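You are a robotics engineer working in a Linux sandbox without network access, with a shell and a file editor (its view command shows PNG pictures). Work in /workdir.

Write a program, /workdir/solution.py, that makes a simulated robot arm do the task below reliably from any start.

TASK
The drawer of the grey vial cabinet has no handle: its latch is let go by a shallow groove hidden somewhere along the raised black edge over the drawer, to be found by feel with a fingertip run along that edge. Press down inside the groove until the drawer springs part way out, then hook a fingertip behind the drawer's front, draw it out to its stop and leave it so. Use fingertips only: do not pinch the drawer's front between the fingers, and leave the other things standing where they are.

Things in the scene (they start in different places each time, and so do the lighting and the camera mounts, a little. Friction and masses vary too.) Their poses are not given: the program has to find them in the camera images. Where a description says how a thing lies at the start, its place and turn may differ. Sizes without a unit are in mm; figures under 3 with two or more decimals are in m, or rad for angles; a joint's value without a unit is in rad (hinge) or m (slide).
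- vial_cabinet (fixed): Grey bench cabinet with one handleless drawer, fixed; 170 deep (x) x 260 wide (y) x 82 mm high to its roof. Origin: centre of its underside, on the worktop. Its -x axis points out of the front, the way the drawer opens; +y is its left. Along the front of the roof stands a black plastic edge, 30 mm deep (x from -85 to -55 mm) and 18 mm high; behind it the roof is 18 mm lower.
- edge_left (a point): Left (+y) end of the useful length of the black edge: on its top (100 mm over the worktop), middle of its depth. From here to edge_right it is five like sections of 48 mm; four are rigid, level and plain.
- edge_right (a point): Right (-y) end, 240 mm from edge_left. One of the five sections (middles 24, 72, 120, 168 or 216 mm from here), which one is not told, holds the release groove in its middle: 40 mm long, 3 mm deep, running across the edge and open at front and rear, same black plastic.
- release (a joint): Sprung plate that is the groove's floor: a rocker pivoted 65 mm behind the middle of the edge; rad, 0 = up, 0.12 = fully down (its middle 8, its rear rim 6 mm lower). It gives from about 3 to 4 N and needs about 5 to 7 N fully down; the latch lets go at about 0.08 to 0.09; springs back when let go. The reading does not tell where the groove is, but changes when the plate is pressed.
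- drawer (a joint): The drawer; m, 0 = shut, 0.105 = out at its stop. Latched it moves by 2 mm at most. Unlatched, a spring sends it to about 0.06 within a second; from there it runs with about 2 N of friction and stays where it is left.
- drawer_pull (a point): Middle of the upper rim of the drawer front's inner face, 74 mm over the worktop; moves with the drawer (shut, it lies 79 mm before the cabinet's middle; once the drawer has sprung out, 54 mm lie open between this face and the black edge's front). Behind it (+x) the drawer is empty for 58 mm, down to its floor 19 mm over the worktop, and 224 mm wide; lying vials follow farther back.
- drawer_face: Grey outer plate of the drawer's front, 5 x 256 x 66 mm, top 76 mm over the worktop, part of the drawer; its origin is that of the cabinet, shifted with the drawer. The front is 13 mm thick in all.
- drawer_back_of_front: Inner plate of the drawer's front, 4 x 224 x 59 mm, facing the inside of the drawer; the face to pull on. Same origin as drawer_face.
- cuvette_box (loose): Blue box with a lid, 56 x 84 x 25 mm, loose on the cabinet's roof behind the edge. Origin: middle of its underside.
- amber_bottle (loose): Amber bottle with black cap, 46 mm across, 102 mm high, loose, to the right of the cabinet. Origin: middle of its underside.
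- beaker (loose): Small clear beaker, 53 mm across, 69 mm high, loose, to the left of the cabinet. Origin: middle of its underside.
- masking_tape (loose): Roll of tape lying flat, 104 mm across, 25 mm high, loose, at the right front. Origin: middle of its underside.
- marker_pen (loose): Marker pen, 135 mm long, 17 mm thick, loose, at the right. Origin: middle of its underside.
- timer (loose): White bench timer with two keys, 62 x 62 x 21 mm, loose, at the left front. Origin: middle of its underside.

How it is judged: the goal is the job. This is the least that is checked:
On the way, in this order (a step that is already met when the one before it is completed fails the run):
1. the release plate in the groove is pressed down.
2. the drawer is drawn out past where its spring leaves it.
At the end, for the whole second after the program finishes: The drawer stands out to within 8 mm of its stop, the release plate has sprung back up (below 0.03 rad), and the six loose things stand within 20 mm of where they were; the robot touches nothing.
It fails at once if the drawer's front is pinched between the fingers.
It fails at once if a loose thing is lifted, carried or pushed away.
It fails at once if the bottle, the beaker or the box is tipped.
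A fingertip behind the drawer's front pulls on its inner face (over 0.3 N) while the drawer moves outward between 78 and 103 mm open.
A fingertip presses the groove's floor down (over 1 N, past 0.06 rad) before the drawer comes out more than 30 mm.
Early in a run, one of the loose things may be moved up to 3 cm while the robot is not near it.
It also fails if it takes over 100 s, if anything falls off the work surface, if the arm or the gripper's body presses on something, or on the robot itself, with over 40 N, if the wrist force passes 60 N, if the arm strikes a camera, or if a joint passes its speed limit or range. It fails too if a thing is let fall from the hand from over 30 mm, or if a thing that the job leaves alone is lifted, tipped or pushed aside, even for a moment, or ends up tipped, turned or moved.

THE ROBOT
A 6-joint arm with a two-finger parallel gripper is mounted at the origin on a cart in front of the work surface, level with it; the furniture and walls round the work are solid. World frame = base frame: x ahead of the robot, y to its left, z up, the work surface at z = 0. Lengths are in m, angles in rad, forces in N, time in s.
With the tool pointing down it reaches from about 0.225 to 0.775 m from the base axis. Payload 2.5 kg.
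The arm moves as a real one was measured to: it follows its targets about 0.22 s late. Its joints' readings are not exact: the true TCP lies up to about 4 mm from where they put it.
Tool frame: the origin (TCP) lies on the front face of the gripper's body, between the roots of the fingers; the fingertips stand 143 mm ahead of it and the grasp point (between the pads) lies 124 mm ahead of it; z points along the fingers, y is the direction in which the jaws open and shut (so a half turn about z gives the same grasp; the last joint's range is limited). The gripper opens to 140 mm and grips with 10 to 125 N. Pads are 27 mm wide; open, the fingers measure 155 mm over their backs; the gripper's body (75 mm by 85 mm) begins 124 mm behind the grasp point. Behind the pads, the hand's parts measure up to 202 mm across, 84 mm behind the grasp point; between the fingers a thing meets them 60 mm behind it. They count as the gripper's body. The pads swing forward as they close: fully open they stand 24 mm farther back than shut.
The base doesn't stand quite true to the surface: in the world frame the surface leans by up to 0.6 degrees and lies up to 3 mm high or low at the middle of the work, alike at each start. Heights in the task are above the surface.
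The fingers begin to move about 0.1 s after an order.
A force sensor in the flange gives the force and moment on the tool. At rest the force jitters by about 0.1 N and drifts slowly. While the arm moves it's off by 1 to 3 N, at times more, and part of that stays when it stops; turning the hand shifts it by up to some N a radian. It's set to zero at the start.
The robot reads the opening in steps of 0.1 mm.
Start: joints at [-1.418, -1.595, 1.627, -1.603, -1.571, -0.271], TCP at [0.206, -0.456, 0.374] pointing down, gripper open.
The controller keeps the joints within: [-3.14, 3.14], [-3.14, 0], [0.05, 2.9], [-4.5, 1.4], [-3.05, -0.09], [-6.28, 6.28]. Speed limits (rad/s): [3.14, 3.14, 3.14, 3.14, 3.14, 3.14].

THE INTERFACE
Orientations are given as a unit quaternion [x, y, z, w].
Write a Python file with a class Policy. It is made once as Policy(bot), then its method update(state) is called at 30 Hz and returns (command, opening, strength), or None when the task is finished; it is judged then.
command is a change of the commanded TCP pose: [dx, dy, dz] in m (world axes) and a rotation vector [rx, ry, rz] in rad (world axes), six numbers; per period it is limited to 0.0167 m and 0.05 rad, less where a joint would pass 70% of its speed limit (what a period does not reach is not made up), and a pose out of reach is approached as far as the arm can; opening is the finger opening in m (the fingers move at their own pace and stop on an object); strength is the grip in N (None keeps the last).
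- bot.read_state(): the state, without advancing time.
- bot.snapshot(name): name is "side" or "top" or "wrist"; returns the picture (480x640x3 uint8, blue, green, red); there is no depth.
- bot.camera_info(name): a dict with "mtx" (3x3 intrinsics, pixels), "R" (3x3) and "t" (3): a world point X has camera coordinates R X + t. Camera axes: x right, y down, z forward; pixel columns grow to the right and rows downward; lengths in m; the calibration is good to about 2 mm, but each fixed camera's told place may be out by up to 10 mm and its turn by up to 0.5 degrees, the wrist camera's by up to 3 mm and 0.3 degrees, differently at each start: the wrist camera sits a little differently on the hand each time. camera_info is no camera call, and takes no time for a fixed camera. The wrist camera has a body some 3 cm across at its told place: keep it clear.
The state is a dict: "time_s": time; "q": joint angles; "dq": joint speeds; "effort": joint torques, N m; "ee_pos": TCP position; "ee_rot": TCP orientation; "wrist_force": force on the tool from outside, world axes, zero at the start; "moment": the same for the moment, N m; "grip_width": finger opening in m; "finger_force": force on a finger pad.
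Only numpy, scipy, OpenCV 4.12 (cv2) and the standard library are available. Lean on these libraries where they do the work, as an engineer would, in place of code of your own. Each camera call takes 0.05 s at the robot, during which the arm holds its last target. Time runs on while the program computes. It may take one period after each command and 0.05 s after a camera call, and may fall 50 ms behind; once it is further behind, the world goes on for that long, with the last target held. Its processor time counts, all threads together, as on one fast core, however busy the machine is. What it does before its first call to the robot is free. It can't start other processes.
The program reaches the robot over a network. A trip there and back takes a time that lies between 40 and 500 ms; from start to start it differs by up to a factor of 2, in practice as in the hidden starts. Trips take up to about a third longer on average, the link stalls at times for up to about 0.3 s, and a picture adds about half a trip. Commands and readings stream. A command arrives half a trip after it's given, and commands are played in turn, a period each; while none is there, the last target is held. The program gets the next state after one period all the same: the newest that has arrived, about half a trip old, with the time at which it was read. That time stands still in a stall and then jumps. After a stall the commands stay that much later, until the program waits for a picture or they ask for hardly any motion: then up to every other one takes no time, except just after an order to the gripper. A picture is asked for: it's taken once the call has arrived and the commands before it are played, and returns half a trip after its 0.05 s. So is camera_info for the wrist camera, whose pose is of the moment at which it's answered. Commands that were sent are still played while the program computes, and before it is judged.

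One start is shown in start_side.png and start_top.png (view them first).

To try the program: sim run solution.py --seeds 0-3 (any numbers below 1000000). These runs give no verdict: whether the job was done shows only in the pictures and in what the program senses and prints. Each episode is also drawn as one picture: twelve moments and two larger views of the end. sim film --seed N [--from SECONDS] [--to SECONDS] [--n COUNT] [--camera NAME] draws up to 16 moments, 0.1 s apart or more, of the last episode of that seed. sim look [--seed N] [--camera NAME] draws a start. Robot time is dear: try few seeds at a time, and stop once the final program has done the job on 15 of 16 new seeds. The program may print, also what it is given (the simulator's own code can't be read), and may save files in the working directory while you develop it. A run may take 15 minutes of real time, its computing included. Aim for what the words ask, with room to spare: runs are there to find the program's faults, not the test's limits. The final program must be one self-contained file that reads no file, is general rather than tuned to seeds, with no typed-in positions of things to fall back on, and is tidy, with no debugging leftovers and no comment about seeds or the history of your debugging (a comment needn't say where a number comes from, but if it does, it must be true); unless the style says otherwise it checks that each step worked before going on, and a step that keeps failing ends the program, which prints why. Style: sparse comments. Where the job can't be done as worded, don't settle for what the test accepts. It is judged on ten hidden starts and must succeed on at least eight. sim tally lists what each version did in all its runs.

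View /workdir/start_side.png

View /workdir/start_top.png

```bash
cd /workdir; ls -la; sim --help; sim run --help; sim film --help; sim look --help; nproc
```

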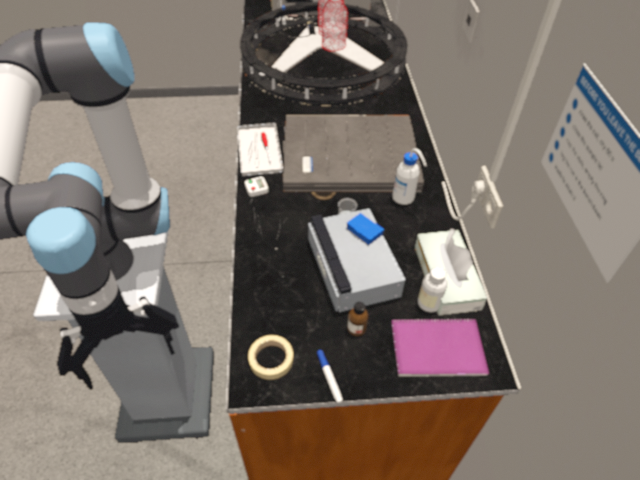

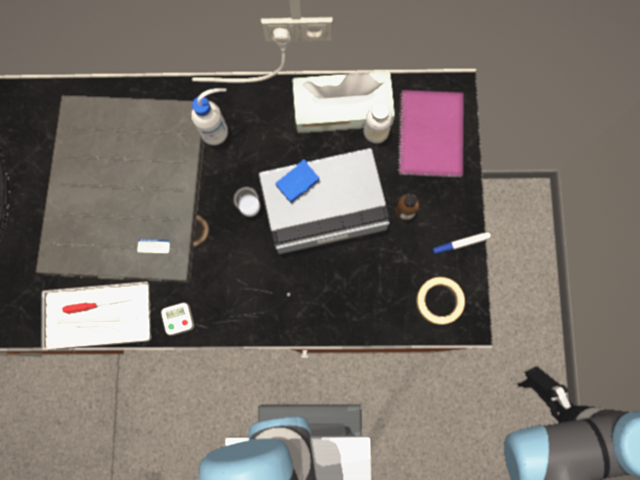

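```text
total 736
drwxr-xr-x  3 agent agent   4096 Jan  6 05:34 .
drwxr-xr-x 23 root  root    4096 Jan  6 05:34 ..
drwxr-xr-x  2 agent agent   4096 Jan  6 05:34 pics
-rw-r--r--  1 agent agent 394024 Jan  1  1970 start_side.png
-rw-r--r--  1 agent agent 341013 Jan  1  1970 start_top.png
usage: sim [-h] {run,look,film,tally} ...

positional arguments:
  {run,look,film,tally}

options:
  -h, --help            show this help message and exit
usage: sim run [-h] [--seeds SEEDS] [--film] program

positional arguments:
  program

options:
  -h, --help     show this help message and exit
  --seeds SEEDS
  --film
usage: sim film [-h] [--seed SEED] [--from START] [--to STOP] [--n N]
                [--camera CAMERA]

options:
  -h, --help       show this help message and exit
  --seed SEED
  --from START
  --to STOP
  --n N
  --camera CAMERA
usage: sim look [-h] [--seed SEED] [--camera CAMERA]

options:
  -h, --help       show this help message and exit
  --seed SEED
  --camera CAMERA
4
```

```bash
cd /workdir; for s in 1 2 3 4 5 6; do sim look --seed $s --camera top; done; sim look --seed 1 --camera wrist; ls pics; sim tally; python3 -c "import cv2,scipy;print(cv2.__version__)"
```

```text
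picture: /workdir/pics/look_1.png
picture: /workdir/pics/look_2.png
picture: /workdir/pics/look_3.png
picture: /workdir/pics/look_4.png
picture: /workdir/pics/look_5.png
picture: /workdir/pics/look_6.png
picture: /workdir/pics/look_7.png
look_1.png
look_2.png
look_3.png
look_4.png
look_5.png
look_6.png
look_7.png
no runs yet
4.12.0
```

```bash
cd /workdir; python3 -c "
import cv2,numpy as np
im=[cv2.imread(f'pics/look_{i}.png') for i in range(1,8)]
print([i.shape for i in im])
cv2.imwrite('m.png',np.vstack([np.hstack(im[:3]),np.hstack(im[3:6])]))"
```

View /workdir/m.png

View /workdir/pics/look_7.png

```text
[(480, 640, 3), (480, 640, 3), (480, 640, 3), (480, 640, 3), (480, 640, 3), (480, 640, 3), (480, 640, 3)]
```

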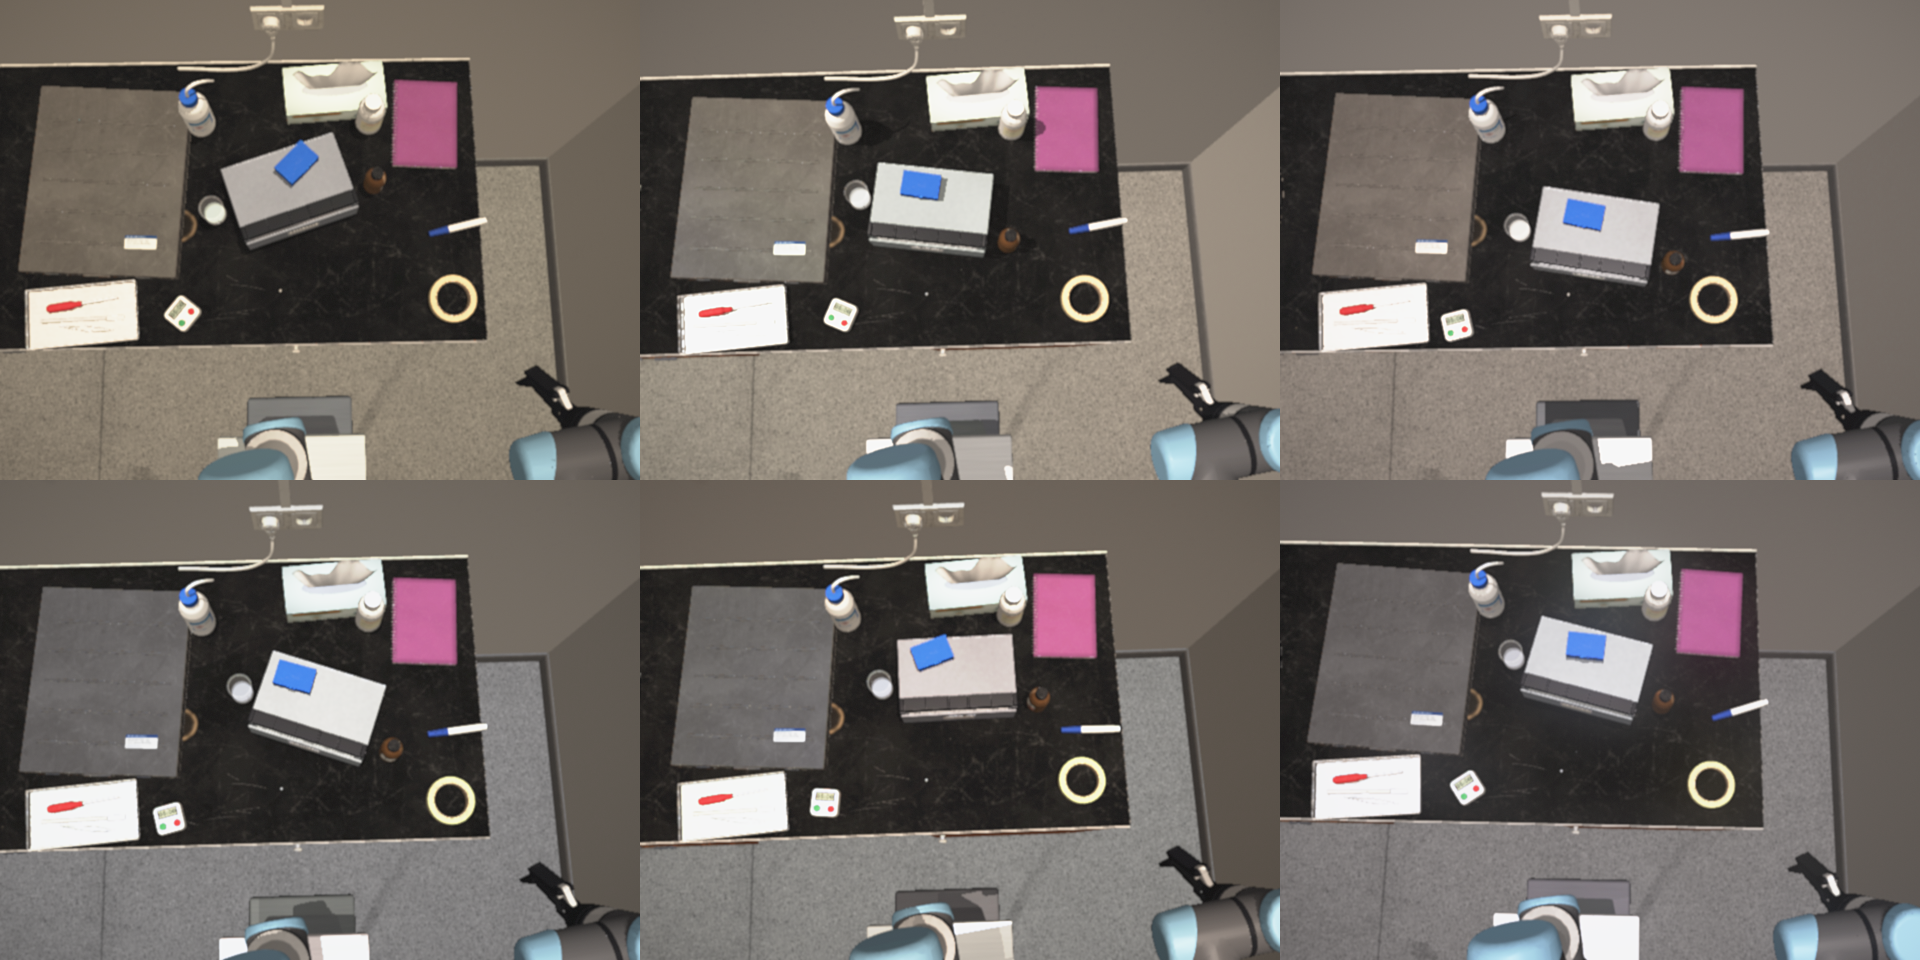

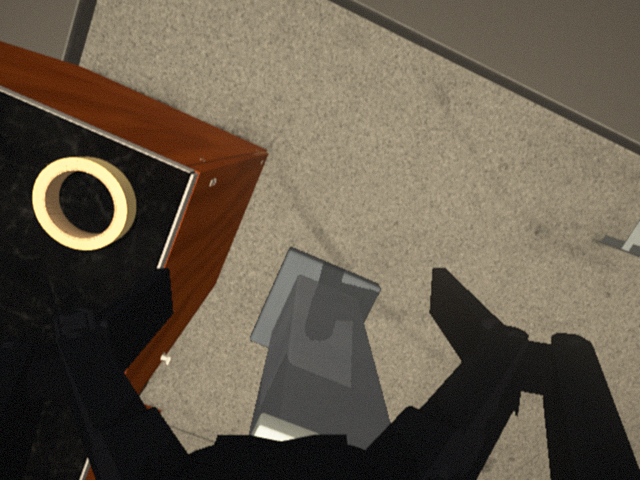

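```bash
cd /workdir; mkdir -p data; cat > p0.py <<'E'
import numpy as np, pickle, time
class Policy:
    def __init__(s,bot):
        s.bot=bot
    def update(s,st):
        b=s.bot
        d={n:(b.snapshot(n),b.camera_info(n)) for n in('top','side','wrist')}
        d['st']=st
        print(st); print({n:d[n][1] for n in('top','side','wrist')}); print(b.read_state()['time_s'])
        pickle.dump(d,open('/workdir/data/s_%d.pkl'%(int(d['top'][0].sum())%100000),'wb'))
        return None
E
sim run p0.py --seeds 1-2; ls data
```

```text
seed 1: ran (2.12 s)
  peaks (forces smoothed over 0.04 s; joint_speed as a share of its limit): {'wrist_N': 0.01, 'joint_speed': 0.0}
  printed:
    {'time_s': 0.0, 'q': array([-1.418304, -1.5945  ,  1.6272  , -1.6035  , -1.5708  , -0.271296]), 'dq': array([-9.83491577e-05,  3.13709123e-04, -1.57956151e-03,  1.29109286e-04,
            1.20601015e-03,  9.89830698e-04]), 'effort': array([-1.57659607e-02, -2.28234010e+01, -2.36843571e+01, -2.63407691e+00,
            6.77242338e-04,  9.55654370e-03]), 'ee_pos': array([ 0.20561822, -0.45577323,  0.37429886]), 'ee_rot': array([ 8.40004940e-01, -5.42578751e-01, -1.54196536e-07,  2.59276711e-06]), 'wrist_force': array([0., 0., 0.]), 'moment': array([0.00878211, 0.0058544 , 0.00330919]), 'finger_force': 0.0, 'grip_width': 0.14004}
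    {'top': {'mtx': array([[610.52036457,   0.        , 317.33849205],
           [  0.        , 610.52036457, 240.85075448],
           [  0.        ,   0.        ,   1.        ]]), 'R': array([[-0.01891179, -0.99981672,  0.00297837],
           [-0.98504073,  0.01812181, -0.17136613],
           [ 0.17128075, -0.00617466, -0.98520291]]), 't': array([-0.04193552,  0.56268712,  1.29277481])}, 'side': {'mtx': array([[517.41795822,   0.        , 319.9599573 ],
           [  0.        , 517.41795822, 244.63060588],
           [  0.        ,   0.        ,   1.        ]]), 'R': array([[ 0.99683162, -0.07936899, -0.0052234 ],
           [-0.06537473, -0.78012324, -0.62220083],
           [ 0.04530856,  0.62057094, -0.78284024]]), 't': array([-0.57752642,  0.01988007,  1.40360741])}, 'wrist': {'mtx': array([[391.51926386,   0.        , 316.47683389],
           [  0.        , 391.51926386, 235.14342672],
           [  0.        ,   0.        ,   1.        ]]), 'R': array([[-9.11080350e-01, -4.12228434e-01,  5.60619454e-04],
           [-4.01094297e-01,  8.86784716e-01,  2.29643706e-01],
           [-9.51628141e-02,  2.08999007e-01, -9.73274604e-01]]), 't': array([-0.00696863,  0.45692556,  0.57660582])}}
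    0.7583
seed 2: ran (2.02 s)
  peaks (forces smoothed over 0.04 s; joint_speed as a share of its limit): {'wrist_N': 0.01, 'joint_speed': 0.0}
  printed:
    {'time_s': 0.0, 'q': array([-1.418292, -1.5945  ,  1.627212, -1.6035  , -1.570812, -0.271284]), 'dq': array([-0.0002579 , -0.00048512,  0.00032663,  0.00064399,  0.00058606,
           -0.00106734]), 'effort': array([-1.79451374e-02, -2.28324083e+01, -2.36898138e+01, -2.63579812e+00,
           -9.68721882e-03, -7.31973517e-03]), 'ee_pos': array([ 0.20562091, -0.4557686 ,  0.37429296]), 'ee_rot': array([ 8.40004940e-01, -5.42578751e-01, -8.62448675e-06,  2.08912568e-06]), 'wrist_force': array([0., 0., 0.]), 'moment': array([-0.00013482,  0.00127585,  0.00096211]), 'finger_force': 0.0, 'grip_width': 0.14004}
    {'top': {'mtx': array([[610.52036457,   0.        , 317.33849205],
           [  0.        , 610.52036457, 240.85075448],
           [  0.        ,   0.        ,   1.        ]]), 'R': array([[-0.02955842, -0.99953633, -0.00730922],
           [-0.98090259,  0.03041219, -0.19210727],
           [ 0.19224048,  0.00149125, -0.98134671]]), 't': array([-0.03371463,  0.58682105,  1.31557208])}, 'side': {'mtx': array([[517.41795822,   0.        , 319.9599573 ],
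           [  0.        , 517.41795822, 244.63060588],
           [  0.        ,   0.        ,   1.        ]]), 'R': array([[ 0.99558717, -0.0937459 , -0.00423056],
           [-0.07357251, -0.75177196, -0.65530604],
           [ 0.05825184,  0.65272554, -0.75535164]]), 't': array([-0.59738071,  0.08209473,  1.39366212])}, 'wrist': {'mtx': array([[391.51926386,   0.        , 316.47683389],
           [  0.        , 391.51926386, 235.14342672],
           [  0.        ,   0.        ,   1.        ]]), 'R': array([[-9.11080200e-01, -4.12228766e-01,  5.60517759e-04],
           [-4.01094637e-01,  8.86784553e-01,  2.29643744e-01],
           [-9.51628158e-02,  2.08999048e-01, -9.73274595e-01]]), 't': array([-0.00697101,  0.45692532,  0.57660664])}}
    0.675
2 run
s_67770.pkl
s_68635.pkl
```

```bash
cd /workdir; cat > base.py <<'E'
"""Opens the handleless drawer of the vial cabinet with the tips of the shut fingers."""
from collections import deque

import cv2
import numpy as np
from scipy.ndimage import gaussian_filter1d, map_coordinates
from scipy.optimize import least_squares
from scipy.spatial.transform import Rotation

DT = 1 / 30
TIP = np.array([0.0, 0.0, 0.143])
UP = np.array([0.0, 0.0, 1.0])

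# Cabinet frame: x into the cabinet, y to its left, z over the worktop.
HALF_DEPTH, HALF_WIDTH, ROOF_Z = 0.085, 0.130, 0.082
EDGE_X, EDGE_REAR_X, EDGE_Z = -0.070, -0.055, 0.100


class Failure(Exception):
    pass


class Cabinet:
    def __init__(self, x, y, z, yaw):
        self.origin = np.array([x, y, z])
        self.yaw = yaw
        self.rot = Rotation.from_euler("z", yaw)

    def world(self, points):
        return self.rot.apply(points) + self.origin

    def local(self, points):
        return self.rot.inv().apply(points - self.origin)


def project(cam, points):
    pix = (points @ cam["R"].T + cam["t"]) @ cam["mtx"].T
    return pix[..., :2] / pix[..., 2:]


def blue_mask(image):
    return cv2.inRange(cv2.cvtColor(image, cv2.COLOR_BGR2HSV), (98, 150, 70), (125, 255, 255))


def find_cabinet(image, cam):
    """Rough pose: the roof is the bright rectangle of its size that carries the blue box."""
    cell, x0, y0, size = 0.003, 0.15, -0.54, (300, 360)
    plane = np.array([[cell, 0, x0], [0, cell, y0], [0, 0, ROOF_Z]])
    homography = cam["mtx"] @ (cam["R"] @ plane + np.outer(cam["t"], UP))
    plan = cv2.warpPerspective(image, homography, size, flags=cv2.INTER_LINEAR | cv2.WARP_INVERSE_MAP)
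    count, labels, stats, centres = cv2.connectedComponentsWithStats(blue_mask(plan))
    if count < 2:
        return None
    box = 1 + np.argmin(np.abs(stats[1:, cv2.CC_STAT_AREA] * cell**2 - 0.056 * 0.084))
    on_box = (labels == box).astype(np.uint8)
    grey = cv2.cvtColor(plan, cv2.COLOR_BGR2GRAY).astype(np.float32)
    level = np.percentile(grey[cv2.dilate(on_box, np.ones((15, 15))) > on_box], 70)
    grey = np.where(on_box, level, np.minimum(grey, level)).astype(np.float32)

    half, roof_x = 60, (EDGE_REAR_X + HALF_DEPTH) / 2
    grey = cv2.copyMakeBorder(grey, half, half, half, half, cv2.BORDER_CONSTANT)
    near_box = cv2.circle(np.zeros_like(on_box), tuple(int(c) for c in centres[box]), int(0.13 / cell), 1, -1)
    u, v = np.meshgrid(*[np.arange(-half, half + 1) * cell] * 2)
    best_score, best = 0.6, None
    for yaw in np.radians(np.arange(-60, 61, 2)):
        c, s = np.cos(yaw), np.sin(yaw)
        outside = np.maximum(np.abs(c * u + s * v) - (HALF_DEPTH - roof_x), np.abs(c * v - s * u) - HALF_WIDTH)
        inner, outer = (outside < 0) & (outside > -0.02), (outside > 0) & (outside < 0.02)
        template = (inner / inner.sum() - outer / outer.sum()).astype(np.float32)
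        _, score, _, (i, j) = cv2.minMaxLoc(cv2.matchTemplate(grey, template, cv2.TM_CCORR) / level, near_box)
        if score > best_score - 0.2 * (best is None):
            best_score, best = score, Cabinet(x0 + i * cell - c * roof_x, y0 + j * cell - s * roof_x, 0.0, yaw)
    return best


def hand_rotation(yaw, lean=0.0):
    """Fingers down, camera on the far side; lean swings the tips towards the robot."""
    return Rotation.from_euler("xyz", [np.pi, lean, yaw])


class Base:
    def __init__(self, bot):
        self.bot = bot
        self.state = bot.read_state()
        self.rot = Rotation.from_quat(self.state["ee_rot"])
        self.target = self.tip()
        self.opening = 0.0
        self.job = self.run()

    def update(self, state):
        self.state = state
        try:
            return next(self.job), self.opening, 20.0
        except StopIteration:
            return None

    def tip(self):
        return self.state["ee_pos"] + Rotation.from_quat(self.state["ee_rot"]).apply(TIP)

    def step(self, target, rot=None):
        rot = self.rot if rot is None else rot
        shift = (target - rot.apply(TIP)) - (self.target - self.rot.apply(TIP))
        turn = (rot * self.rot.inv()).as_rotvec()
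        self.target, self.rot = np.array(target), rot
        return np.concatenate([shift, turn])

    def wait(self, seconds):
        for _ in range(round(seconds / DT)):
            yield np.zeros(6)

    def move(self, goal, rot=None, speed=0.2):
        start, rot0 = self.target, self.rot
        turn = np.zeros(3) if rot is None else (rot * rot0.inv()).as_rotvec()
        seconds = max(1.5 * np.linalg.norm(goal - start) / speed, 1.5 * np.linalg.norm(turn) / 0.9, 0.3)
        for s in np.linspace(0, 1, int(seconds / DT) + 2)[1:]:
            s = s * s * (3 - 2 * s)
            yield self.step(start + s * (goal - start), Rotation.from_rotvec(s * turn) * rot0)
E
cat base.py > p1.py; cat >> p1.py <<'E'
import pickle
class Policy(Base):
    def run(s):
        b=s.bot
        top=(b.snapshot('top'),b.camera_info('top'))
        c=find_cabinet(*top); print(c.origin,c.yaw)
        yield from s.move(c.world([-0.075,0,0.23]),hand_rotation(c.yaw),0.35)
        yield from s.wait(1.0)
        w=(b.snapshot('wrist'),b.camera_info('wrist'))
        yield from s.wait(0.2)
        print(s.state, s.tip()-s.target)
        pickle.dump(dict(top=top,w=w,st=s.state),open('/workdir/data/w_%d.pkl'%(int(top[0].sum())%100000),'wb'))
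E
sim run p1.py --seeds 1-2; python3 -c "
import pickle,glob,cv2,numpy as np
cv2.imwrite('m.png',np.hstack([pickle.load(open(f,'rb'))['w'][0] for f in sorted(glob.glob('data/w_*'))]))"
```

View /workdir/m.png

```text
seed 1: ran (5.8 s, 0.07 s of it while the program computed)
  peaks (forces smoothed over 0.04 s; joint_speed as a share of its limit): {'wrist_N': 0.64, 'joint_speed': 0.24}
  printed:
    [0.68173415 0.00736475 0.        ] 0.3141592653589793
    {'time_s': 4.375, 'q': array([-0.247152, -1.324236,  1.327764, -1.574316, -1.5708  , -0.561324]), 'dq': array([ 0.00085736, -0.00014177,  0.00051629,  0.00021092,  0.00040876,
            0.00079608]), 'effort': array([ 1.13233365e-01, -3.51129754e+01, -2.36965314e+01, -2.61170338e+00,
           -9.17864227e-03, -5.59507126e-03]), 'ee_pos': array([ 0.61040533, -0.01581294,  0.37299721]), 'ee_rot': array([ 9.87687344e-01,  1.56440754e-01, -4.55020687e-06,  5.10363785e-08]), 'wrist_force': array([ 1.6555705 ,  8.59568476, -0.05435464]), 'moment': array([ 0.05522878, -0.01447805,  0.13542092]), 'finger_force': 0.0, 'grip_width': 0.0} [-8.65276410e-07 -1.62704966e-06 -2.79305607e-06]
seed 2: ran (5.79 s, 0.07 s of it while the program computed)
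  peaks (forces smoothed over 0.04 s; joint_speed as a share of its limit): {'wrist_N': 0.62, 'joint_speed': 0.25}
  printed:
    [0.66614598 0.0050876  0.        ] -0.13962634015954636
    {'time_s': 4.375, 'q': array([-0.202092, -1.370028,  1.38456 , -1.585332, -1.570788, -0.062472]), 'dq': array([-0.00010685,  0.00016777, -0.00014599,  0.00111105, -0.00053438,
           -0.00087543]), 'effort': array([ 1.17877807e-01, -3.30805421e+01, -2.36953296e+01, -2.61412183e+00,
            1.18510765e-02, -2.15094851e-03]), 'ee_pos': array([0.59187372, 0.01551705, 0.37300132]), 'ee_rot': array([ 9.97564271e-01, -6.97533114e-02,  2.36969480e-06, -3.88478234e-06]), 'wrist_force': array([0.00324847, 1.79238062, 0.26309682]), 'moment': array([-0.01291121, -0.00675283, -0.00061095]), 'finger_force': 0.0, 'grip_width': 0.0} [-1.40340011e-06 -7.47133055e-06  1.32321390e-06]
seed 1 drawn, picture: /workdir/pics/film_4_1.png
seed 2 drawn, picture: /workdir/pics/film_4_2.png
2 run
```

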